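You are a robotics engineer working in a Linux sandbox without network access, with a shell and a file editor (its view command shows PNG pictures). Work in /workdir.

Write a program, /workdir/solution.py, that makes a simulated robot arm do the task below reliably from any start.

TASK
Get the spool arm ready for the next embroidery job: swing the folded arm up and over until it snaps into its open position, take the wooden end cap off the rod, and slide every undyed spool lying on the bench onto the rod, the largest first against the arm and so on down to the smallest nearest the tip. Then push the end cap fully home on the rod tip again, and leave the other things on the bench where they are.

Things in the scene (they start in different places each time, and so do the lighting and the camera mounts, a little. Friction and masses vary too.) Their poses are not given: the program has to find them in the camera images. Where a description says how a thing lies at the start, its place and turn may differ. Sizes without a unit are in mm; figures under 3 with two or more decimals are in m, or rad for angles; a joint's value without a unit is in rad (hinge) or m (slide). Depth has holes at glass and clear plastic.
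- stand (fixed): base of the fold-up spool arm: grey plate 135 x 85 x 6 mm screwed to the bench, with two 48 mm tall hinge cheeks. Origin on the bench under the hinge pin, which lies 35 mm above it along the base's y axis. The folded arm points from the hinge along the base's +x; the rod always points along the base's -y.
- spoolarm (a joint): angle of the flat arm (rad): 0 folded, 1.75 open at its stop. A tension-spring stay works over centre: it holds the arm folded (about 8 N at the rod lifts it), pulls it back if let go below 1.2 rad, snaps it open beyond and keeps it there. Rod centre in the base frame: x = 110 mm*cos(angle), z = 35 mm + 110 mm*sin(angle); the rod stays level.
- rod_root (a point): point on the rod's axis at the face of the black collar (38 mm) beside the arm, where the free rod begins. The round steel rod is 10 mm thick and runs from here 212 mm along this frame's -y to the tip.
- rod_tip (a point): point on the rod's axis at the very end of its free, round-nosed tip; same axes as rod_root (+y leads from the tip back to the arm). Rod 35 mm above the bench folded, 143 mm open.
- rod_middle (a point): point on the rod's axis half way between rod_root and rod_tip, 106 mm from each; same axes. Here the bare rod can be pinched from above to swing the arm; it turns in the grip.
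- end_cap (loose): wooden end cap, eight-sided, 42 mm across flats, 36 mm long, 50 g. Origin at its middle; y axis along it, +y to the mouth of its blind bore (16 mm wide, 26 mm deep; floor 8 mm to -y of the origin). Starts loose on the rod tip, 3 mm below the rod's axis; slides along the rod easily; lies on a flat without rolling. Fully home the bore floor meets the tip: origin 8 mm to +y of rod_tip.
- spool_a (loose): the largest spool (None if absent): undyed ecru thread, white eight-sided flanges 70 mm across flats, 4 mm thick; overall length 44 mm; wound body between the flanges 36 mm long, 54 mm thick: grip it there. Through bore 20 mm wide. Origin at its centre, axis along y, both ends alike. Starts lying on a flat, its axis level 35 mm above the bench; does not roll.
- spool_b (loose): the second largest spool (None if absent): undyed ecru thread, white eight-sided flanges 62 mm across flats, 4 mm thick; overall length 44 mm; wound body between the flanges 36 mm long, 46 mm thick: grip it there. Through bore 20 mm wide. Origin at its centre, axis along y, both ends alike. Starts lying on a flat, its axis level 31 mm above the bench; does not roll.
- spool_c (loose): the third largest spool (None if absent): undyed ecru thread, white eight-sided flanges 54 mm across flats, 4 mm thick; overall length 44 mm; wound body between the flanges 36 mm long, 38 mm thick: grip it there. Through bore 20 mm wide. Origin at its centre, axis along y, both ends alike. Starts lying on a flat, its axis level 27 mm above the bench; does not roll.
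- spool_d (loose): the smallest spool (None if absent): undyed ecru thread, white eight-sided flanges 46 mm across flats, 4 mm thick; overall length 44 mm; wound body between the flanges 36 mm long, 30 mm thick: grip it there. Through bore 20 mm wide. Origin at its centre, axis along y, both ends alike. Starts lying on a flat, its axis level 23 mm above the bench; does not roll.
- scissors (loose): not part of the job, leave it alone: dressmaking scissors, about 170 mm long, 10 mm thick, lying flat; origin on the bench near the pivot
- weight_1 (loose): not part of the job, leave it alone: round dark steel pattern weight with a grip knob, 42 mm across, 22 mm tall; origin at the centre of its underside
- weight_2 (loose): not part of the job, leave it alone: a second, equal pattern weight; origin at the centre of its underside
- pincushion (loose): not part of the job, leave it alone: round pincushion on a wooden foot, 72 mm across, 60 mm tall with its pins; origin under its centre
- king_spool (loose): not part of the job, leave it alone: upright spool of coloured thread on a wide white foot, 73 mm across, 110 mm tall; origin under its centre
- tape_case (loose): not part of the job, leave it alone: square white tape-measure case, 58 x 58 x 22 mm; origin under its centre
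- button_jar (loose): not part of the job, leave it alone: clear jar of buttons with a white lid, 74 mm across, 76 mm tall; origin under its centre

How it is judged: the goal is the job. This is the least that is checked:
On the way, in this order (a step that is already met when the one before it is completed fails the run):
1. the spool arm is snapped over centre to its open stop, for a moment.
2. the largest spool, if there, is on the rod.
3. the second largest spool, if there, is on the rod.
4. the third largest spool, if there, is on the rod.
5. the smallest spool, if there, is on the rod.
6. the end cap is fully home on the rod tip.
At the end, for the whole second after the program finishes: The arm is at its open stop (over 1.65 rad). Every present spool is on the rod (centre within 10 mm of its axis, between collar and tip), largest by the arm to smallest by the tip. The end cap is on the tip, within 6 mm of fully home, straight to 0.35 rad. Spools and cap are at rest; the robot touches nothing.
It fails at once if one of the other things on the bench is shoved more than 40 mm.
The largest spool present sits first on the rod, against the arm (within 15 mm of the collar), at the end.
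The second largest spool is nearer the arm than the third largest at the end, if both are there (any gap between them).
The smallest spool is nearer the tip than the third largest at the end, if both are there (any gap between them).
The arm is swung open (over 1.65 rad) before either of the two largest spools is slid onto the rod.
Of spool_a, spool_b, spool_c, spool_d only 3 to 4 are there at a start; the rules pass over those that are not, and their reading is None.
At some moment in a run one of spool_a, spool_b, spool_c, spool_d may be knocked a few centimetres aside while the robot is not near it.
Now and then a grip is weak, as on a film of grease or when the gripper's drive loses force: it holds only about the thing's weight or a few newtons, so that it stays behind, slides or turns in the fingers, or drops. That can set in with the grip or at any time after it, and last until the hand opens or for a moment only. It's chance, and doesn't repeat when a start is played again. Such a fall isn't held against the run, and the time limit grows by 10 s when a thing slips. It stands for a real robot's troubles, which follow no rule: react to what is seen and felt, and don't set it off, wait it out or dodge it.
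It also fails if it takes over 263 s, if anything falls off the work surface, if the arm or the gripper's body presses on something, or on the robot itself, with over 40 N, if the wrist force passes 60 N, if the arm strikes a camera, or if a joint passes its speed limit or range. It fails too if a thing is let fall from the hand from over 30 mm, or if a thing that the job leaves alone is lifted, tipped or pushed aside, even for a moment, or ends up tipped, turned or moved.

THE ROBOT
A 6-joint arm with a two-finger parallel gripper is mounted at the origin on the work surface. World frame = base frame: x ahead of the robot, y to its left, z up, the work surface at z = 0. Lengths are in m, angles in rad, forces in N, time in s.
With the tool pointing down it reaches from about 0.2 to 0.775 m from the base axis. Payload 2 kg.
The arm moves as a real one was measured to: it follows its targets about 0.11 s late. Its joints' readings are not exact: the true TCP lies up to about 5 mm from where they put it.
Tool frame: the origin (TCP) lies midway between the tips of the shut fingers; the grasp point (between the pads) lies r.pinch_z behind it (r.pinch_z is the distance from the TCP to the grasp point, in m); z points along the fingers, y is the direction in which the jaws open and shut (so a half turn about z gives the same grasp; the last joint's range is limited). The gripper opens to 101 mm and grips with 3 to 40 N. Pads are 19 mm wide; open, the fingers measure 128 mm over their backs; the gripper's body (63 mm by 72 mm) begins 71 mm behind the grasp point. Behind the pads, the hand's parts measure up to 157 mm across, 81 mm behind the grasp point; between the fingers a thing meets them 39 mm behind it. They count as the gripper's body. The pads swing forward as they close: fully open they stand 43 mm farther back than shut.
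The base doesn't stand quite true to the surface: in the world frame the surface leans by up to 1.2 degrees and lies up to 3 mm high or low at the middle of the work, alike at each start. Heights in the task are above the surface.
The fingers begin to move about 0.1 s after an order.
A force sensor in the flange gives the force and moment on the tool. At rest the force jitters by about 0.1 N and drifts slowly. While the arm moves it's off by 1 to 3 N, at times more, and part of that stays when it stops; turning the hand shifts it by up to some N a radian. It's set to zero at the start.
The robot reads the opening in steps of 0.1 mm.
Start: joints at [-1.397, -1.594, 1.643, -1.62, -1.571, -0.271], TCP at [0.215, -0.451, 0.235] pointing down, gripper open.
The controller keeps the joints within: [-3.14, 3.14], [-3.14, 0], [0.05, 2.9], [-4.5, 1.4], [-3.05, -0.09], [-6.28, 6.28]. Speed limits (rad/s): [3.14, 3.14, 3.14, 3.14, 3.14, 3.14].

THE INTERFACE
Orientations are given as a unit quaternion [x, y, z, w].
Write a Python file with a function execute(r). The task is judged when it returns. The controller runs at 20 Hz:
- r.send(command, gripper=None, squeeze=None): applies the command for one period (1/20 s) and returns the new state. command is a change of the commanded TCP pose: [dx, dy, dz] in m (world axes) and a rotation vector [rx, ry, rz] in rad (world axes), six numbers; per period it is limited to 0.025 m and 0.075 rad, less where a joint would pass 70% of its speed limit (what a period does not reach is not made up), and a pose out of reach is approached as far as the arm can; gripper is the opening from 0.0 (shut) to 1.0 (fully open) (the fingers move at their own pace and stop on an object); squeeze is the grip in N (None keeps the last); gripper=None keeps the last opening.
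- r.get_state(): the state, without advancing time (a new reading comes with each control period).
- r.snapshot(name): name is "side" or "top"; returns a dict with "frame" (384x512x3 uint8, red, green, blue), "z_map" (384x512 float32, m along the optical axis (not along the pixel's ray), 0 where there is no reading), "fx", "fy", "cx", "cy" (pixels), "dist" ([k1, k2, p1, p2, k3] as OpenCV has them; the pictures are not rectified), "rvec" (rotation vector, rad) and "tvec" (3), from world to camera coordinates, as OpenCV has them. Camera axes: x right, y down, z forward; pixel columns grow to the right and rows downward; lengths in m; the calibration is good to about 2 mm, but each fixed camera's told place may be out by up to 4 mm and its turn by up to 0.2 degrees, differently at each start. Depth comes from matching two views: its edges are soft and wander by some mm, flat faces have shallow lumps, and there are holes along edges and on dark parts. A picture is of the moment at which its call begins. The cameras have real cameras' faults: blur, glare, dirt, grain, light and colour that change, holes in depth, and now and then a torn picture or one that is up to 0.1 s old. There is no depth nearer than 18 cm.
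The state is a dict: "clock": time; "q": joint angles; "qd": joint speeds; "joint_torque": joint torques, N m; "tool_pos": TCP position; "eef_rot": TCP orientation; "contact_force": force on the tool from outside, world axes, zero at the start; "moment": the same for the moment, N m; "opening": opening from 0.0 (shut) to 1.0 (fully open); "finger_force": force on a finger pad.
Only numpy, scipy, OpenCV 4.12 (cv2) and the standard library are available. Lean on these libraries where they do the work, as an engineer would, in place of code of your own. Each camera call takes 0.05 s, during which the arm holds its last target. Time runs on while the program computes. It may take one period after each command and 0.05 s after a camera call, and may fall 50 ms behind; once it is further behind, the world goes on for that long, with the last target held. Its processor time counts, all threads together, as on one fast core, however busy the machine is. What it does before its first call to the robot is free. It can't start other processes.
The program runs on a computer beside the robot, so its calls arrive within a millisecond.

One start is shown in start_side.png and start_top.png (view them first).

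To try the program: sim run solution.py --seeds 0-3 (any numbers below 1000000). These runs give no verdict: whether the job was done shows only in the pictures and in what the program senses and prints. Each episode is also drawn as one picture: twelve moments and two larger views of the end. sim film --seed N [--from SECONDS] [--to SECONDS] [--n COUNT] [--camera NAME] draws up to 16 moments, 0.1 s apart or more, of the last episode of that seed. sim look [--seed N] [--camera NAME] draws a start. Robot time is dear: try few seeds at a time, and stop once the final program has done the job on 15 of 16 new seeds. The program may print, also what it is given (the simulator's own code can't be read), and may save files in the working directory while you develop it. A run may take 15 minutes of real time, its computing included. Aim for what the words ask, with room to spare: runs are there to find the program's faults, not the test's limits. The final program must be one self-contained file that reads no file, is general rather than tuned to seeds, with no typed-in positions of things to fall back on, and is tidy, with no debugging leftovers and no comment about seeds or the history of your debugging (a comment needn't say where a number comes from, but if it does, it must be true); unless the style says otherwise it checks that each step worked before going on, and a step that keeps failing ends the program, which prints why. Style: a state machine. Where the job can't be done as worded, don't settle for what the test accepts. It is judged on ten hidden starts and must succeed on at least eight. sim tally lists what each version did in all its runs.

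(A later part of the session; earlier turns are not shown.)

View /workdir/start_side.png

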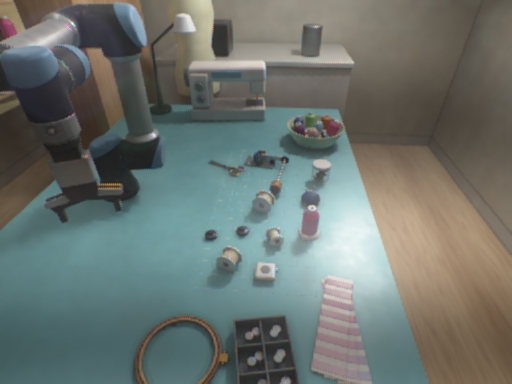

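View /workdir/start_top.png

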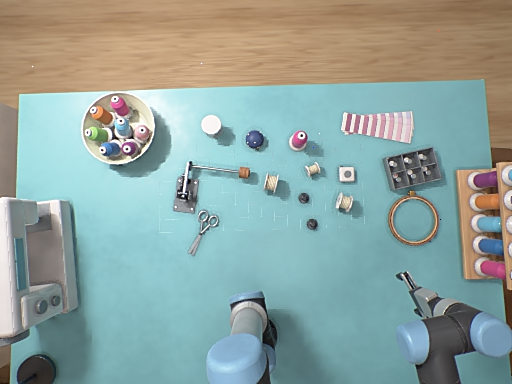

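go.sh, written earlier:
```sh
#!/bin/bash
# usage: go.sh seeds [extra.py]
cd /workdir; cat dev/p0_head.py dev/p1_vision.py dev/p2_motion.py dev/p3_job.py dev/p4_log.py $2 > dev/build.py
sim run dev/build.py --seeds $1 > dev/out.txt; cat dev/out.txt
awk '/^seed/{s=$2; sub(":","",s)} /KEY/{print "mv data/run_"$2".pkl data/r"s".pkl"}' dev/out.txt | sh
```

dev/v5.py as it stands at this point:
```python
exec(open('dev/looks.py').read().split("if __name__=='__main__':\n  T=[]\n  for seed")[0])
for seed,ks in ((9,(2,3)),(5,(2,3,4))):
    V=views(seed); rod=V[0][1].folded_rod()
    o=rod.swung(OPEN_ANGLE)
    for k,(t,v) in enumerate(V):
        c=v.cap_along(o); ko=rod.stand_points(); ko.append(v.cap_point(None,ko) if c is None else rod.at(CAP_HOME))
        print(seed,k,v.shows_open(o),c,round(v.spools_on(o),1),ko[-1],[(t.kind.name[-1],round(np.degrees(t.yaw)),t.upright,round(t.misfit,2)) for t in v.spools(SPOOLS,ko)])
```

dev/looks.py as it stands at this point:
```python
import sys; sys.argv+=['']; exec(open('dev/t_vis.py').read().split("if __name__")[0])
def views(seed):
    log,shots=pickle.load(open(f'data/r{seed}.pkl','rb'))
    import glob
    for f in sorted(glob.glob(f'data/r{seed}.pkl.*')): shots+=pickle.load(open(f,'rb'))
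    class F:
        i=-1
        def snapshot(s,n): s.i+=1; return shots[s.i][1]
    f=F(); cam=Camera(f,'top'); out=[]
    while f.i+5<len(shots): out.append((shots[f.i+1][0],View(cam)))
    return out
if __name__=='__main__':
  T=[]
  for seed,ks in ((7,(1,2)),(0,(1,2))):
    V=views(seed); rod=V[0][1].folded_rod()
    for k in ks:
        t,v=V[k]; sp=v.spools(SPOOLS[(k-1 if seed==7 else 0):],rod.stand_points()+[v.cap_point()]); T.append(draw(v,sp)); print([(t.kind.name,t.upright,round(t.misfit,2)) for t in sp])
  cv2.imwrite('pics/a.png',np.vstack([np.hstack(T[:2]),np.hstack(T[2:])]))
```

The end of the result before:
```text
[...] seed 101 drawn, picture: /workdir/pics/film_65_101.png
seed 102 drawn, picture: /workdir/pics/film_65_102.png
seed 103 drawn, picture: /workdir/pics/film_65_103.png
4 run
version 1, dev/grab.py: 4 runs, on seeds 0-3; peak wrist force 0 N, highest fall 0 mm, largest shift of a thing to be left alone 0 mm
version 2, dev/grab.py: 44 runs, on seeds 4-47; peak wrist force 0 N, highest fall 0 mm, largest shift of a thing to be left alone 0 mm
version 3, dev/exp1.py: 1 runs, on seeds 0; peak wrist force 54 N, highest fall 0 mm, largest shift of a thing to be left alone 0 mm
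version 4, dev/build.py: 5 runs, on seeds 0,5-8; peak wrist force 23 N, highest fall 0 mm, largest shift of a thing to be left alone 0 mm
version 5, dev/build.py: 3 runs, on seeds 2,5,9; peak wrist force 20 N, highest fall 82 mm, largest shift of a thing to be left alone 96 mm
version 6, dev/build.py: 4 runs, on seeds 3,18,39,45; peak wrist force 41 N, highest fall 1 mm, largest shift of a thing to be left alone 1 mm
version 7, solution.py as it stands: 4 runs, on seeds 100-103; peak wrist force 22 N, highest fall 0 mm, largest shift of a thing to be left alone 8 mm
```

```bash
cd /workdir; for s in 100 101 102 103; do sim film --seed $s --from 0 --to 138 --n 2 --camera top; done; python3 -c "
import cv2,glob
for f in sorted(glob.glob('pics/part_*_10?.png')): print(f,cv2.imread(f).shape)"
```

```text
picture: /workdir/pics/part_2_100.png
picture: /workdir/pics/part_3_101.png
picture: /workdir/pics/part_4_102.png
picture: /workdir/pics/part_5_103.png
pics/part_2_100.png (450, 1200, 3)
pics/part_3_101.png (450, 1200, 3)
pics/part_4_102.png (450, 1200, 3)
pics/part_5_103.png (450, 1200, 3)
```

```bash
cd /workdir; python3 -c "
import cv2,glob,numpy as np
R=[]
for f in sorted(glob.glob('pics/part_*_10?.png')):
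    im=cv2.imread(f); a,b=im[120:310,170:470],im[120:310,770:1070]
    R.append(cv2.resize(np.hstack([a,b,np.clip(cv2.absdiff(a,b).astype(int)*3,0,255).astype(np.uint8)]),None,fx=2,fy=2,interpolation=cv2.INTER_CUBIC))
cv2.imwrite('pics/a.png',np.vstack(R))"
```

View /workdir/pics/a.png

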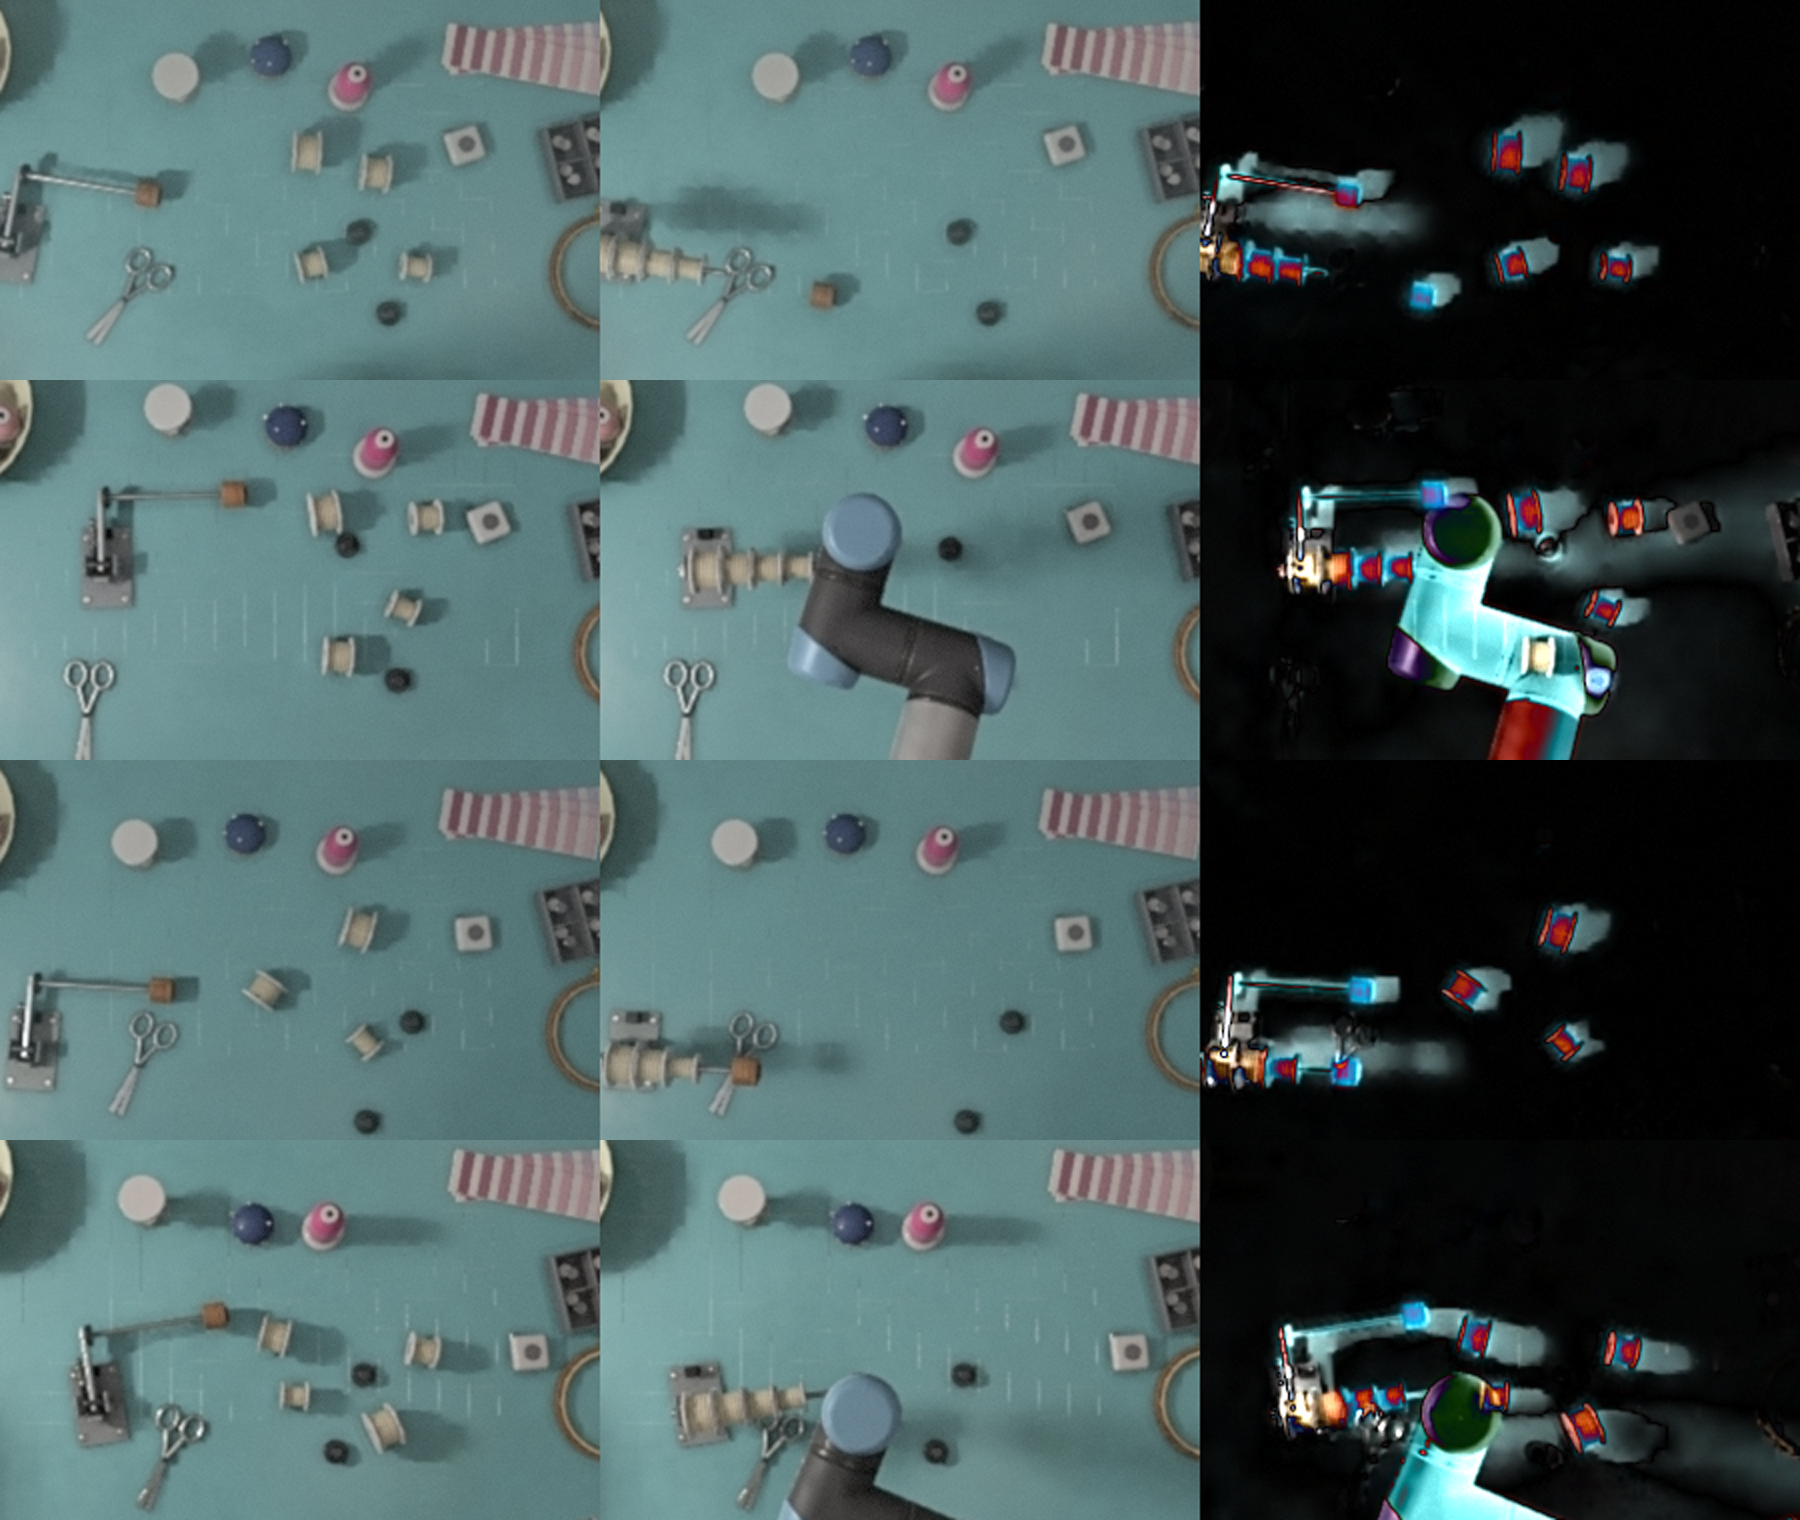

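```bash
cd /workdir; cat > dev/crop.py <<'E'
import sys,subprocess,cv2,numpy as np
seed,cam,x0,y0,w,h=sys.argv[1],sys.argv[2],*map(int,sys.argv[3:7]); ts=list(map(float,sys.argv[7:])); T=[]
for a,b in zip(ts[::2],ts[1::2]):
    f=subprocess.run(['sim','film','--seed',seed,'--from',str(a),'--to',str(b),'--n','2','--camera',cam],capture_output=True,text=True).stdout.split()[-1]
    im=cv2.imread(f)
    for k,t in enumerate((a,b)):
        c=cv2.resize(im[y0:y0+h,600*k+x0:600*k+x0+w],None,fx=4,fy=4,interpolation=cv2.INTER_CUBIC); cv2.putText(c,str(t),(5,20),0,.7,(0,255,255),2); T.append(c)
cv2.imwrite('/workdir/pics/a.png',np.vstack([np.hstack(T[i:i+4]) for i in range(0,len(T),4)]))
E
python3 dev/crop.py 101 top 290 150 110 90 0 10 20 30 40 47 48.5 49.5 50.5 62 66 70.5
```

View /workdir/pics/a.png

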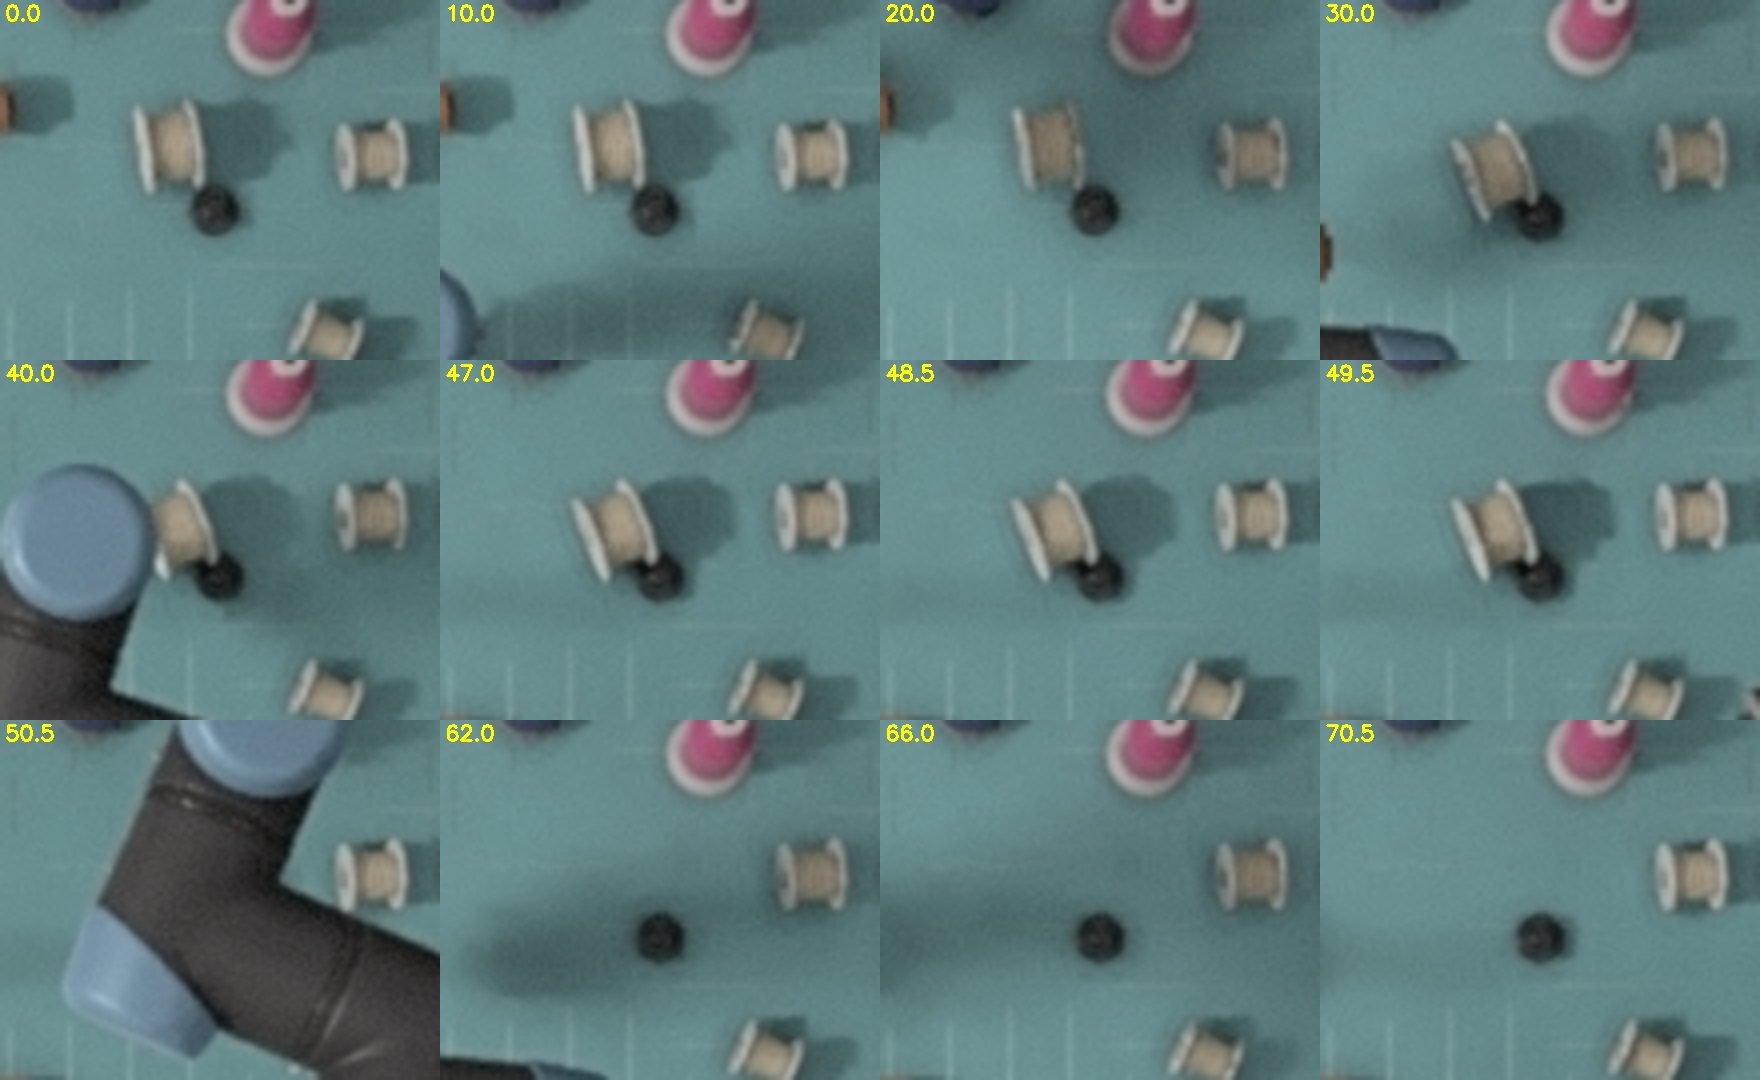

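```bash
cd /workdir; python3 - <<'E'
exec(open('dev/looks.py').read().split("if __name__=='__main__':\n  T=[]\n  for seed")[0])
R=[]
for seed in (2,5,9):
    V=views(seed); row=[]
    for t,v in (V[0],V[2],V[3],V[-1]):
        c=cv2.resize(np.clip(v.colour,0,255).astype(np.uint8)[100:280,150:400,::-1],None,fx=1.9,fy=1.9,interpolation=cv2.INTER_CUBIC); cv2.putText(c,'%d: %.0f'%(seed,t),(5,20),0,.7,(0,255,255),2); row.append(c)
    R.append(np.hstack(row))
cv2.imwrite('pics/a.png',np.vstack(R))
E
sim run solution.py --seeds 104-107; sim tally | tail -1
```

View /workdir/pics/a.png

```text
seed 104: ran (160.43 s, 1.43 s of it while the program computed)
  peaks (forces smoothed over 0.04 s; joint_speed as a share of its limit): {'wrist_N': 18.99, 'joint_speed': 0.56}
  printed:
       0.2 s  found spool_a, spool_b, spool_c, spool_d
      35.9 s  the arm is open
      41.2 s  the cap is off
      45.3 s  end_cap is laid on the bench
      69.0 s  spool_a is on the rod
      91.9 s  spool_b is on the rod
     113.6 s  spool_c is on the rod
     133.1 s  spool_d is on the rod
     155.5 s  the cap is home (felt -0.9 mm from where it should be)
     158.9 s  done: the arm is open, the spools are on the rod and the cap is home
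seed 105: ran (135.83 s, 0.98 s of it while the program computed)
  peaks (forces smoothed over 0.04 s; joint_speed as a share of its limit): {'wrist_N': 23.11, 'joint_speed': 0.48}
  printed:
       0.2 s  found spool_a, spool_b, spool_d
      34.9 s  the arm is open
      40.3 s  the cap is off
      45.0 s  end_cap is laid on the bench
      67.7 s  spool_a is on the rod
      88.8 s  spool_b is on the rod
     109.2 s  spool_d is on the rod
     131.4 s  the cap is home (felt -1.1 mm from where it should be)
     134.3 s  done: the arm is open, the spools are on the rod and the cap is home
seed 106: ran (139.92 s, 1.02 s of it while the program computed)
  peaks (forces smoothed over 0.04 s; joint_speed as a share of its limit): {'wrist_N': 16.63, 'joint_speed': 0.56}
  printed:
       0.2 s  found spool_b, spool_c, spool_d
      36.0 s  the arm is open
      41.3 s  the cap is off
      46.4 s  end_cap is laid on the bench
      69.6 s  spool_b is on the rod
      91.8 s  spool_c is on the rod
     112.5 s  spool_d is on the rod
     135.3 s  the cap is home (felt -0.9 mm from where it should be)
     138.4 s  done: the arm is open, the spools are on the rod and the cap is home
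seed 107: ran (135.85 s, 1.0 s of it while the program computed)
  peaks (forces smoothed over 0.04 s; joint_speed as a share of its limit): {'wrist_N': 13.53, 'joint_speed': 0.52}
  printed:
       0.2 s  found spool_a, spool_b, spool_c
      34.7 s  the arm is open
      40.0 s  the cap is off
      44.5 s  end_cap is laid on the bench
      68.2 s  spool_a is on the rod
      90.0 s  spool_b is on the rod
     110.4 s  spool_c is on the rod
     131.4 s  the cap is home (felt -1.1 mm from where it should be)
     134.3 s  done: the arm is open, the spools are on the rod and the cap is home
seed 104 drawn, picture: /workdir/pics/film_69_104.png
seed 105 drawn, picture: /workdir/pics/film_69_105.png
seed 106 drawn, picture: /workdir/pics/film_69_106.png
seed 107 drawn, picture: /workdir/pics/film_69_107.png
4 run
version 7, solution.py as it stands: 8 runs, on seeds 100-107; peak wrist force 23 N, highest fall 0 mm, largest shift of a thing to be left alone 8 mm
```

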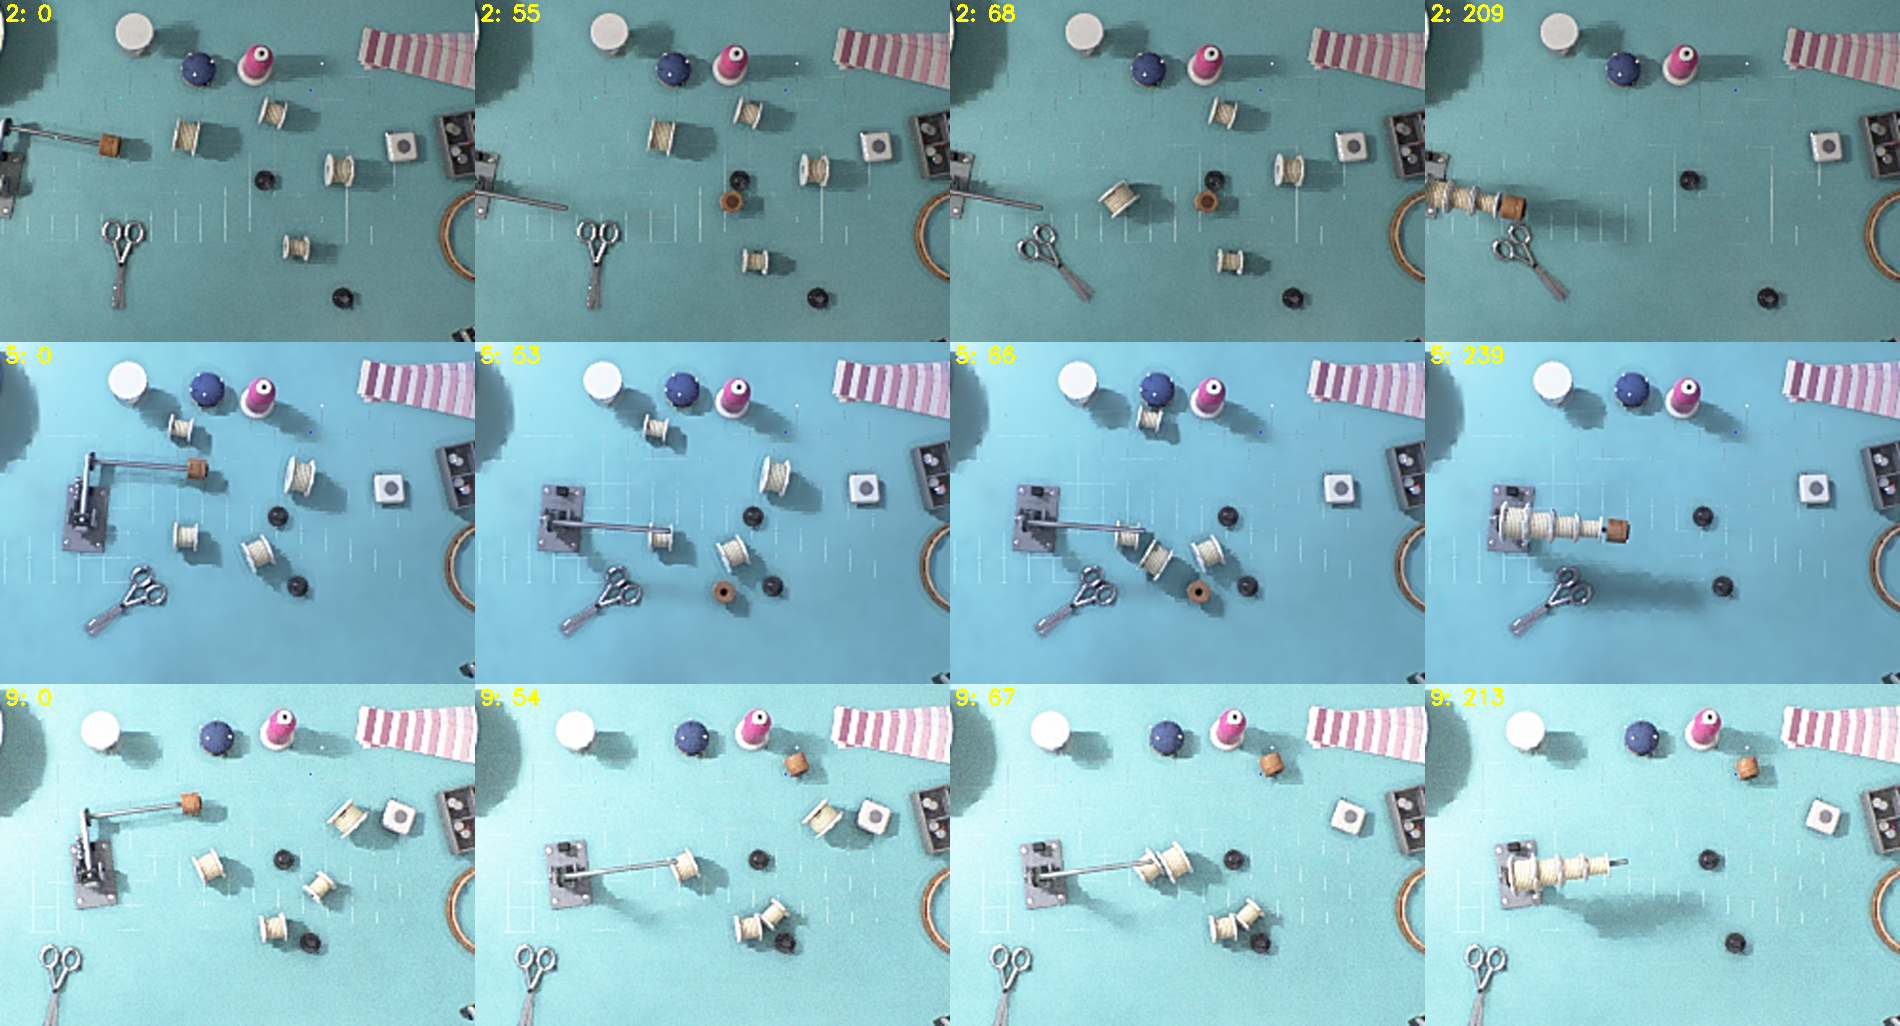

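```bash
cd /workdir; cat > dev/fault3.py <<'E'

class Faulty(Job):
    """Development only."""
    done=set()
    def once(s,k):
        if k in s.done: return False
        s.done.add(k); return True
    def open_arm(s):
        if s.once('arm'):
            arm=s.arm; c=[30 if s.spool_count==3 else 42]
            def st(pose):
                if arm.held_width: c[0]-=1
                if c[0]==0: arm.order={'gripper':.4}; s.say('FAULT let the rod go'); c[0]=-1
                elif c[0]<0:
                    c[0]-=1
                    if c[0]<-16: arm.order={'gripper':0.0}; del arm.step
                Arm.step(arm,pose)
            arm.step=st
        return Job.open_arm(s)
    def pick(s):
        g=s.grasp
        if g.thing.kind!=CAP and len(s.threaded)==1 and s.once('sunk'):
            s.say('FAULT held 12 mm too high'); g.pose=g.pose.moved(12*MM*UP); g.thing.centre=g.thing.centre+12*MM*UP
        return Job.pick(s)
    def find_cap(s,p):
        c=Job.find_cap(s,p)
        if s.once('cap'): s.say('FAULT cap axis wrong'); c.yaw+=np.pi/2
        return c
JOB=Faulty
E
dev/go.sh 12,13 dev/fault3.py | grep -v "DBG look\|DBG grasp"; sim tally | tail -3
```

```text
seed 12: ran (184.64 s, 1.84 s of it while the program computed)
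  peaks (forces smoothed over 0.04 s; joint_speed as a share of its limit): {'wrist_N': 22.26, 'joint_speed': 0.53}
  printed:
       0.2 s  found spool_a, spool_b, spool_d
      11.6 s  DBG bench [[320.0, -280.0, 1.4], [630.1, -190.0, 0.2], [360.2, 80.0, 0.8]]
      21.6 s  DBG far (145, 99) shift [-3.4 -3.7  0. ] yaw -0.1
      22.0 s  DBG pinch at (106, 99)
      26.5 s  FAULT let the rod go
      27.3 s  open_arm failed: it slipped out of the fingers
      31.4 s  DBG pinch at (106, 99)
      41.8 s  DBG give 3.6
      46.8 s  DBG open rod aside -0.3 above -0.8
      47.3 s  the arm is open
      50.0 s  DBG cap width 44.0
      52.7 s  the cap is off
      55.9 s  DBG put down [0.33  0.11  0.002] 1.6348085676062274
      57.0 s  end_cap is laid on the bench
      66.8 s  DBG grip 53.7
      79.1 s  DBG seat 2.6 [-1.7 -7.3  1.7]
      80.6 s  spool_a is on the rod
      84.5 s  FAULT held 12 mm too high
      91.3 s  DBG grip 45.7
      96.8 s  DBG enter contact at -2.8 f 8.3 0.6 -1.1
     100.0 s  DBG enter contact at 18.9 f 2.4 -0.1 6.4
     101.7 s  DBG slide contact 130.3 [-0.1 -4.   7.8]
     106.4 s  DBG seat 3.7 [-1.4 -9.9  2.1]
     108.0 s  spool_b is on the rod
     117.3 s  DBG grip 29.6
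     128.1 s  DBG seat 3.2 [-1.7 -8.1  2. ]
     129.7 s  spool_d is on the rod
     133.3 s  DBG cap as laid 0.10 83 free 0.10 84 False
     133.3 s  FAULT cap axis wrong
     139.4 s  pick failed: the fingers closed to 35.8 mm instead of 42 mm
     144.1 s  DBG cap as laid 0.10 263 free 0.10 82 False
     150.0 s  DBG grip 41.7
     157.8 s  DBG enter contact at 4.2 f 6.6 -0.5 1.3
     159.3 s  DBG enter contact at 4.4 f 9.4 -1.2 2.3
     160.7 s  DBG enter contact at 4.3 f 6.9 -1.3 1.9
     162.2 s  DBG enter contact at 4.2 f 6.7 -0.6 2.0
     173.0 s  DBG seat 1.2 [-2.2 -8.   2.3]
     179.6 s  the cap is home (felt -0.8 mm from where it should be)
     182.9 s  done: the arm is open, the spools are on the rod and the cap is home
    KEY 2.18117
seed 13: ran (201.57 s, 2.62 s of it while the program computed)
  peaks (forces smoothed over 0.04 s; joint_speed as a share of its limit): {'wrist_N': 14.49, 'joint_speed': 0.49}
  printed:
       0.2 s  found spool_a, spool_b, spool_c, spool_d
      12.4 s  DBG bench [[300.0, -280.0, -4.4], [610.0, -260.0, -5.6], [440.1, 50.0, -4.7]]
      22.4 s  DBG far (145, 71) shift [-4.8 -1.1  0. ] yaw -0.1
      22.8 s  DBG pinch at (106, 77)
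      27.8 s  FAULT let the rod go
      28.6 s  open_arm failed: it slipped out of the fingers
      33.0 s  DBG pinch at (106, 76)
      43.3 s  DBG give 3.4
      48.2 s  DBG open rod aside -0.3 above -0.5
      48.7 s  the arm is open
      51.6 s  take_cap failed: the fingers closed to 9.1 mm instead of 42 mm
      64.5 s  DBG grip 56.3
      77.3 s  DBG seat 0.8 [-1.7 -7.7  0.9]
      78.9 s  spool_a is on the rod
      82.2 s  FAULT held 12 mm too high
      89.2 s  DBG grip 45.6
      93.2 s  DBG enter contact at -0.9 f 7.4 -0.2 -1.3
      94.8 s  DBG enter contact at 1.3 f 6.2 0.6 3.8
     102.0 s  DBG seat 2.4 [-1.8 -8.   1.4]
     103.5 s  spool_b is on the rod
     114.8 s  DBG grip 39.3
     125.5 s  DBG seat 1.8 [-0.8 -7.5  0.3]
     127.0 s  spool_c is on the rod
     135.6 s  DBG grip 29.6
     144.3 s  DBG seat 2.3 [-0.9 -9.1  1.5]
     145.8 s  spool_d is on the rod
     149.0 s  FAULT cap axis wrong
     155.2 s  pick failed: the fingers closed to 35.8 mm instead of 42 mm
     160.1 s  DBG cap as laid 0.13 255 free 0.13 75 False
     166.3 s  DBG grip 41.7
     173.7 s  DBG enter contact at 3.8 f 8.5 -0.8 -0.2
     175.1 s  DBG enter contact at 3.5 f 7.6 0.6 0.2
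     176.5 s  DBG enter contact at 3.3 f 6.8 -0.6 0.4
     178.1 s  DBG enter contact at 3.8 f 6.2 -1.0 -1.0
     186.5 s  DBG enter contact at 0.4 f 6.0 -0.1 -0.5
     190.4 s  DBG seat 0.0 [-1.  -9.3 -0.6]
     197.0 s  the cap is home (felt -1.2 mm from where it should be)
     199.9 s  done: the arm is open, the spools are on the rod and the cap is home
    KEY 2.16429
seed 12 drawn, picture: /workdir/pics/film_71_12.png
seed 13 drawn, picture: /workdir/pics/film_71_13.png
2 run
version 6, dev/build.py: 4 runs, on seeds 3,18,39,45; peak wrist force 41 N, highest fall 1 mm, largest shift of a thing to be left alone 1 mm
version 7, solution.py as it stands: 8 runs, on seeds 100-107; peak wrist force 23 N, highest fall 0 mm, largest shift of a thing to be left alone 8 mm
version 8, dev/build.py: 2 runs, on seeds 12-13; peak wrist force 22 N, highest fall 35 mm, largest shift of a thing to be left alone 0 mm
```

```bash
cd /workdir; sim run solution.py --seeds 108-111; sim tally | grep "as it stands"; sim run solution.py --seeds 112-115; sim tally | grep "as it stands"
```

```text
seed 108: ran (161.18 s, 1.43 s of it while the program computed)
  peaks (forces smoothed over 0.04 s; joint_speed as a share of its limit): {'wrist_N': 19.7, 'joint_speed': 0.58}
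  printed:
       0.2 s  found spool_a, spool_b, spool_c, spool_d
      37.7 s  the arm is open
      43.0 s  the cap is off
      48.0 s  end_cap is laid on the bench
      71.1 s  spool_a is on the rod
      93.0 s  spool_b is on the rod
     113.8 s  spool_c is on the rod
     133.5 s  spool_d is on the rod
     156.7 s  the cap is home (felt -1.1 mm from where it should be)
     159.6 s  done: the arm is open, the spools are on the rod and the cap is home
seed 109: ran (159.48 s, 1.43 s of it while the program computed)
  peaks (forces smoothed over 0.04 s; joint_speed as a share of its limit): {'wrist_N': 15.2, 'joint_speed': 0.53}
  printed:
       0.2 s  found spool_a, spool_b, spool_c, spool_d
      37.0 s  the arm is open
      42.3 s  the cap is off
      46.7 s  end_cap is laid on the bench
      70.5 s  spool_a is on the rod
      92.1 s  spool_b is on the rod
     113.0 s  spool_c is on the rod
     132.7 s  spool_d is on the rod
     154.7 s  the cap is home (felt -1.0 mm from where it should be)
     157.9 s  done: the arm is open, the spools are on the rod and the cap is home
seed 110: ran (156.84 s, 1.49 s of it while the program computed)
  peaks (forces smoothed over 0.04 s; joint_speed as a share of its limit): {'wrist_N': 18.99, 'joint_speed': 0.48}
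  printed:
       0.2 s  found spool_a, spool_b, spool_c, spool_d
      37.6 s  the arm is open
      43.0 s  the cap is off
      47.6 s  end_cap is laid on the bench
      70.5 s  spool_a is on the rod
      92.2 s  spool_b is on the rod
     112.4 s  spool_c is on the rod
     131.0 s  spool_d is on the rod
     152.6 s  the cap is home (felt -1.3 mm from where it should be)
     155.3 s  done: the arm is open, the spools are on the rod and the cap is home
seed 111: ran (137.4 s, 0.95 s of it while the program computed)
  peaks (forces smoothed over 0.04 s; joint_speed as a share of its limit): {'wrist_N': 13.8, 'joint_speed': 0.55}
  printed:
       0.2 s  found spool_a, spool_b, spool_c
      35.8 s  the arm is open
      41.1 s  the cap is off
      45.6 s  end_cap is laid on the bench
      68.3 s  spool_a is on the rod
      90.6 s  spool_b is on the rod
     111.8 s  spool_c is on the rod
     133.1 s  the cap is home (felt -0.9 mm from where it should be)
     135.8 s  done: the arm is open, the spools are on the rod and the cap is home
seed 108 drawn, picture: /workdir/pics/film_75_108.png
seed 109 drawn, picture: /workdir/pics/film_75_109.png
seed 110 drawn, picture: /workdir/pics/film_75_110.png
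seed 111 drawn, picture: /workdir/pics/film_75_111.png
4 run
version 7, solution.py as it stands: 12 runs, on seeds 100-111; peak wrist force 23 N, highest fall 0 mm, largest shift of a thing to be left alone 8 mm
seed 112: ran (91.51 s, 1.76 s of it while the program computed)
  peaks (forces smoothed over 0.04 s; joint_speed as a share of its limit): {'wrist_N': 15.18, 'joint_speed': 0.6}
  printed:
       0.2 s  found spool_a, spool_c, spool_d
      35.1 s  the arm is open
      40.4 s  the cap is off
      44.9 s  end_cap is laid on the bench
      68.4 s  spool_a is on the rod
      81.6 s  pick failed: the fingers closed to -0.0 mm instead of 62 mm
      86.4 s  look failed: 3 spools are accounted for, not 4
      87.2 s  look failed: 3 spools are accounted for, not 4
      88.0 s  look failed: 3 spools are accounted for, not 4
      88.9 s  look failed: 3 spools are accounted for, not 4
      89.8 s  look failed: 3 spools are accounted for, not 4
      89.8 s  giving up, as look keeps failing
seed 113: ran (149.87 s, 1.17 s of it while the program computed)
  peaks (forces smoothed over 0.04 s; joint_speed as a share of its limit): {'wrist_N': 15.47, 'joint_speed': 0.5}
  printed:
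       0.2 s  found spool_a, spool_c, spool_d
      34.5 s  the arm is open
      39.9 s  the cap is off
      44.4 s  end_cap is laid on the bench
      66.3 s  spool_a is on the rod
      86.8 s  spool_c is on the rod
     107.1 s  spool_d is on the rod
     128.3 s  the cap is home (felt -1.1 mm from where it should be)
     138.1 s  the cap is off
     142.8 s  end_cap is laid on the bench
     145.3 s  look failed: 3 spools are accounted for, not 4
     146.1 s  look failed: 5 spools are accounted for, not 4
     146.9 s  look failed: 3 spools are accounted for, not 4
     147.6 s  look failed: 3 spools are accounted for, not 4
     148.3 s  look failed: 3 spools are accounted for, not 4
     148.3 s  giving up, as look keeps failing
seed 114: ran (170.87 s, 1.52 s of it while the program computed)
  peaks (forces smoothed over 0.04 s; joint_speed as a share of its limit): {'wrist_N': 14.1, 'joint_speed': 0.47}
  printed:
       0.2 s  found spool_a, spool_b, spool_c, spool_d
      37.1 s  the arm is open
      42.4 s  the cap is off
      47.5 s  end_cap is laid on the bench
      72.6 s  spool_a is on the rod
      94.2 s  spool_b is on the rod
     114.4 s  spool_c is on the rod
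     123.9 s  pick failed: it slipped out of the fingers
     144.0 s  spool_d is on the rod
     166.5 s  the cap is home (felt -1.3 mm from where it should be)
     169.3 s  done: the arm is open, the spools are on the rod and the cap is home
seed 115: ran (156.71 s, 1.46 s of it while the program computed)
  peaks (forces smoothed over 0.04 s; joint_speed as a share of its limit): {'wrist_N': 15.93, 'joint_speed': 0.56}
  printed:
       0.2 s  found spool_a, spool_b, spool_c, spool_d
      35.8 s  the arm is open
      41.1 s  the cap is off
      46.4 s  end_cap is laid on the bench
      69.0 s  spool_a is on the rod
      90.3 s  spool_b is on the rod
     110.7 s  spool_c is on the rod
     129.4 s  spool_d is on the rod
     152.0 s  the cap is home (felt -1.2 mm from where it should be)
     155.2 s  done: the arm is open, the spools are on the rod and the cap is home
seed 112 drawn, picture: /workdir/pics/film_79_112.png
seed 113 drawn, picture: /workdir/pics/film_79_113.png
seed 114 drawn, picture: /workdir/pics/film_79_114.png
seed 115 drawn, picture: /workdir/pics/film_79_115.png
4 run
version 7, solution.py as it stands: 16 runs, on seeds 100-115; peak wrist force 23 N, highest fall 0 mm, largest shift of a thing to be left alone 8 mm
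```

```bash
cd /workdir; dev/go.sh 112-113 | grep "look\|^seed\|fail"
```

View /workdir/pics/film_79_112.png

```text
seed 112: ran (160.82 s, 1.68 s of it while the program computed)
      47.7 s  DBG look open True cap None [0.376 0.055 0.038] on rod 0.1 [('a', [653.0, -208.0], 132, False, 0.18), ('c', [507.0, -18.0], 118, False, 0.13), ('d', [704.0, -32.0], 126, False, 0.1)]
      72.0 s  DBG look open True cap None [0.376 0.055 0.036] on rod 1.4 [('c', [507.0, -18.0], 119, False, 0.12), ('d', [704.0, -32.0], 126, False, 0.13)]
      87.4 s  thread_spool failed: spool_c does not go onto the rod
      94.0 s  DBG look open True cap None [0.377 0.055 0.037] on rod 1.5 [('c', [473.0, -25.0], 118, False, 0.13), ('d', [704.0, -32.0], 126, False, 0.12)]
     115.9 s  DBG look open True cap None [0.377 0.056 0.037] on rod 2.0 [('d', [704.0, -32.0], 126, False, 0.12)]
     137.3 s  DBG look open True cap None [0.375 0.055 0.037] on rod 3.0 []
     159.1 s  DBG look open True cap 0.204 [0.521 0.294 0.035] on rod 3.7 []
seed 113: ran (132.51 s, 1.36 s of it while the program computed)
      46.8 s  DBG look open True cap None [ 0.527 -0.111  0.037] on rod 0.1 [('a', [497.0, -264.0], 81, False, 0.31), ('c', [400.0, -193.0], 120, False, 0.14), ('d', [629.0, -211.0], 126, False, 0.12)]
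      69.0 s  DBG look open True cap None [ 0.527 -0.111  0.037] on rod 1.2 [('c', [400.0, -193.0], 120, False, 0.15), ('d', [628.0, -212.0], 126, False, 0.11)]
      89.5 s  DBG look open True cap None [ 0.526 -0.111  0.036] on rod 2.1 [('d', [629.0, -211.0], 126, False, 0.11)]
     109.7 s  DBG look open True cap None [ 0.527 -0.112  0.037] on rod 3.0 []
     130.8 s  DBG look open True cap 0.204 [0.419 0.205 0.035] on rod 3.5 []
seed 112 drawn, picture: /workdir/pics/film_81_112.png
seed 113 drawn, picture: /workdir/pics/film_81_113.png
```

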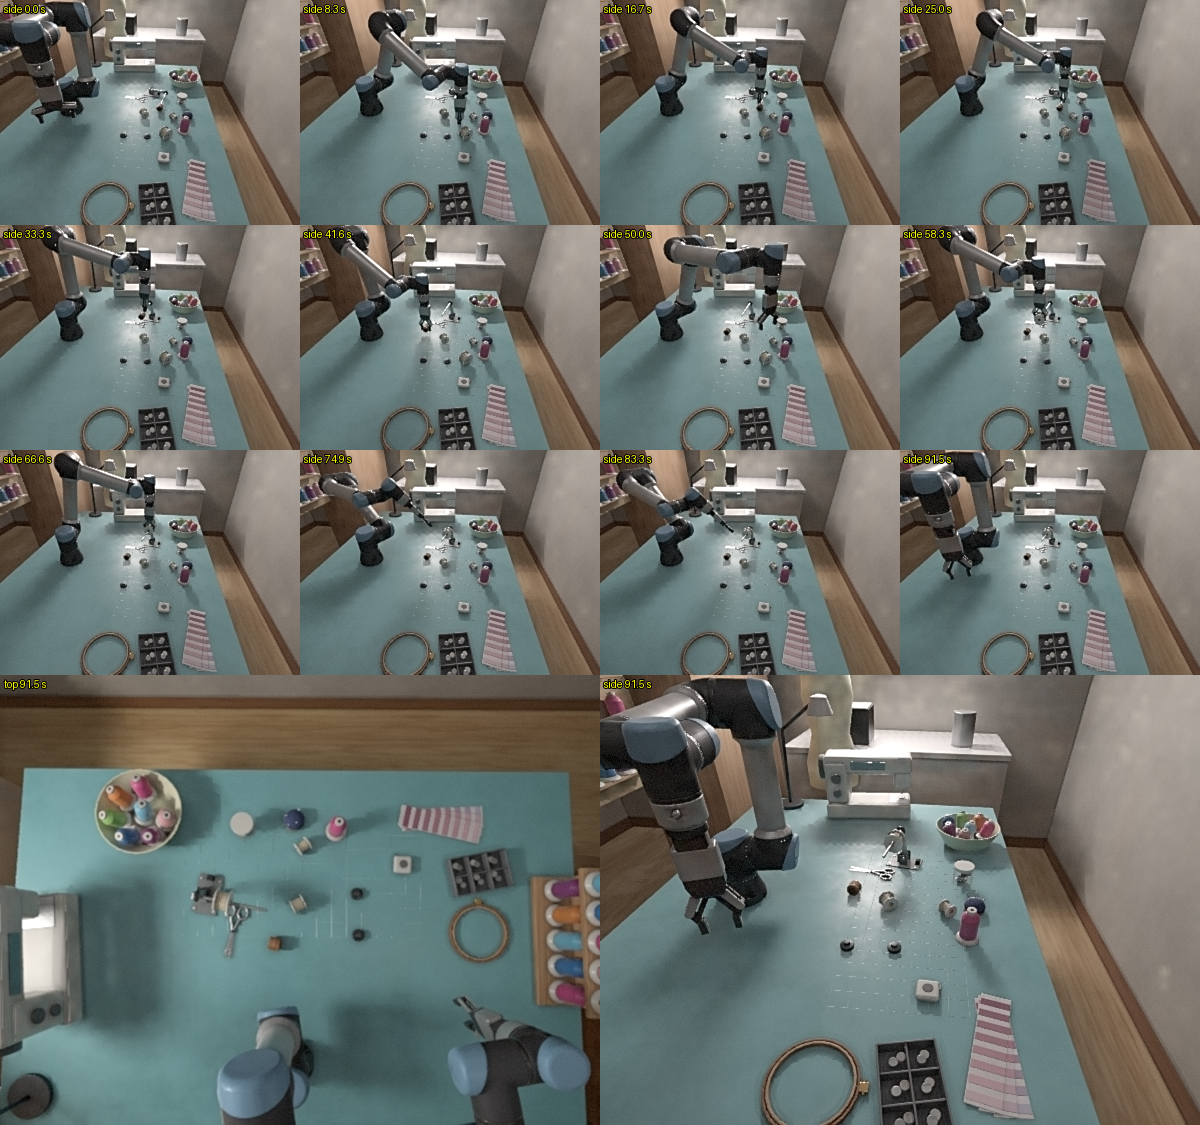

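```bash
cd /workdir; export OMP_NUM_THREADS=1 OPENBLAS_NUM_THREADS=1; cat > dev/v6.py <<'E'
exec(open('dev/looks.py').read().split("if __name__=='__main__':\n  T=[]\n  for seed")[0])
T=[]
for seed in (112,113,3,18,39,45,12,13,2,5,9):
    V=views(seed); rod=V[0][1].folded_rod(); o=rod.swung(OPEN_ANGLE)
    for k,(t,v) in enumerate(V):
        if not v.shows_open(o): continue
        for p in v.cores:
            d=p-o.root
            if abs(d@o.side)<.09 and -.01<d@o.out<.26:
                P=Patch(v,p); b=best_of(P.match_on_bench(SPOOLS,p))
                print(seed,k,'along %.0f side %.0f z %.0f'%(d@o.out*1e3,d@o.side*1e3,p[2]*1e3),'lump',any(l.point is p for l in v.lumps_off(rod.stand_points())),b.kind.name,b.upright,'%.2f %.1f'%(b.misfit,P.height_error(b)*1e3))
        if (seed,k) in ((112,2),(113,5),(112,3)):
            r,c=v.camera.pixel(o.at(.09)); sl=np.s_[r-25:r+25,c-42:c+42]
            zc=cv2.applyColorMap(np.clip((v.height[sl]+.01)/.19*255,0,255).astype(np.uint8),cv2.COLORMAP_TURBO)
            T.append(np.vstack([cv2.resize(np.clip(v.colour[sl],0,255).astype(np.uint8)[...,::-1],None,fx=6,fy=6,interpolation=cv2.INTER_CUBIC),cv2.resize(zc,None,fx=6,fy=6,interpolation=cv2.INTER_NEAREST)]))
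f=cv2.imread('pics/film_79_112.png'); T.append(cv2.resize(f[850:970,180:290],(550,600),interpolation=cv2.INTER_CUBIC))
cv2.imwrite('pics/a.png',np.hstack(T))
E
python3 dev/v6.py; grep -v "look\|grasp" dev/out.txt | sed -n 1,45p
```

View /workdir/pics/a.png

```text
112 1 along 1 side 9 z 51 lump False spool_c False 0.84 5.4
112 2 along -1 side 9 z 52 lump False spool_c False 0.57 5.0
112 3 along -1 side 9 z 52 lump False spool_b False 0.66 8.0
3 2 along 239 side -49 z 51 lump True spool_a False 0.15 3.5
45 2 along 181 side -89 z 37 lump True spool_c False 0.23 6.4
45 3 along 181 side -88 z 36 lump True spool_c False 0.23 6.5
45 4 along 181 side -89 z 36 lump True spool_c False 0.24 7.5
45 6 along 180 side -90 z 37 lump True spool_c False 0.24 7.7
45 7 along 180 side -89 z 37 lump True spool_c False 0.22 6.8
5 2 along 194 side -4 z 40 lump True spool_c False 0.17 3.4
5 3 along 237 side -48 z 51 lump True spool_a False 0.18 2.3
5 3 along 174 side -1 z 38 lump True spool_c False 0.19 3.8
5 4 along 174 side -3 z 41 lump True spool_c False 0.15 2.9
5 5 along 174 side -2 z 40 lump True spool_c False 0.16 3.2
9 2 along 224 side -5 z 45 lump True spool_b False 0.18 3.3
9 3 along 255 side -2 z 50 lump True spool_a False 0.28 3.5
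9 3 along 203 side -2 z 45 lump True spool_b False 0.20 3.8
9 4 along 200 side -2 z 46 lump True spool_b False 0.17 2.7
9 5 along 165 side 83 z 46 lump True spool_b False 0.20 2.5
seed 112: ran (160.82 s, 1.68 s of it while the program computed)
  peaks (forces smoothed over 0.04 s; joint_speed as a share of its limit): {'wrist_N': 14.77, 'joint_speed': 0.51}
  printed:
       0.2 s  found spool_a, spool_c, spool_d
      12.0 s  DBG bench [[490.1, -170.0, -3.6], [630.1, -100.0, -4.4], [560.0, 140.0, -4.3]]
      21.4 s  DBG far (145, 99) shift [-1.2 -4.2  0. ] yaw 1.1
      21.8 s  DBG pinch at (106, 57)
      29.8 s  DBG give 3.4
      34.7 s  DBG open rod aside -0.3 above -0.4
      35.2 s  the arm is open
      37.8 s  DBG cap width 44.0
      40.5 s  the cap is off
      43.9 s  DBG put down [0.37  0.06  0.002] 1.599043099323714
      45.0 s  end_cap is laid on the bench
      54.2 s  DBG grip 53.9
      67.0 s  DBG seat 2.3 [-2.8 -7.7  1.5]
      68.5 s  spool_a is on the rod
      78.3 s  DBG grip 37.8
      82.0 s  DBG enter contact at -5.5 f 6.0 -0.3 -0.1
      83.5 s  DBG enter contact at -4.1 f 8.5 -0.1 0.1
      85.1 s  DBG enter contact at -2.7 f 8.7 -0.6 0.3
      86.4 s  DBG enter contact at -5.2 f 5.8 -0.3 -2.2
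      87.4 s  thread_spool failed: spool_c does not go onto the rod
      89.9 s  DBG put down [ 0.47  -0.02   0.009] 20.959322450849758
      91.1 s  spool_c is laid on the bench
     100.2 s  DBG grip 37.8
     110.8 s  DBG seat 1.8 [-2.4 -8.4  2.4]
     112.4 s  spool_c is on the rod
     122.4 s  DBG grip 29.7
     132.3 s  DBG seat 1.8 [-3.1 -7.8  2.3]
     133.9 s  spool_d is on the rod
     137.3 s  DBG cap as laid 0.14 79 free 0.14 79 False
     143.1 s  DBG grip 41.7
     149.5 s  DBG seat 1.1 [-1.8 -7.   0.1]
     156.1 s  the cap is home (felt -0.9 mm from where it should be)
     159.1 s  done: the arm is open, the spools are on the rod and the cap is home
    KEY 2.17734
seed 113: ran (132.51 s, 1.36 s of it while the program computed)
  peaks (forces smoothed over 0.04 s; joint_speed as a share of its limit): {'wrist_N': 15.95, 'joint_speed': 0.49}
  printed:
       0.2 s  found spool_a, spool_c, spool_d
      11.9 s  DBG bench [[380.0, -320.0, -3.3], [580.0, -350.0, -3.9], [490.2, -0.0, -3.6]]
      20.7 s  DBG far (145, 99) shift [-3.8 -1.5  0. ] yaw 2.2
      21.1 s  DBG pinch at (106, 99)
      29.1 s  DBG give 3.3
```

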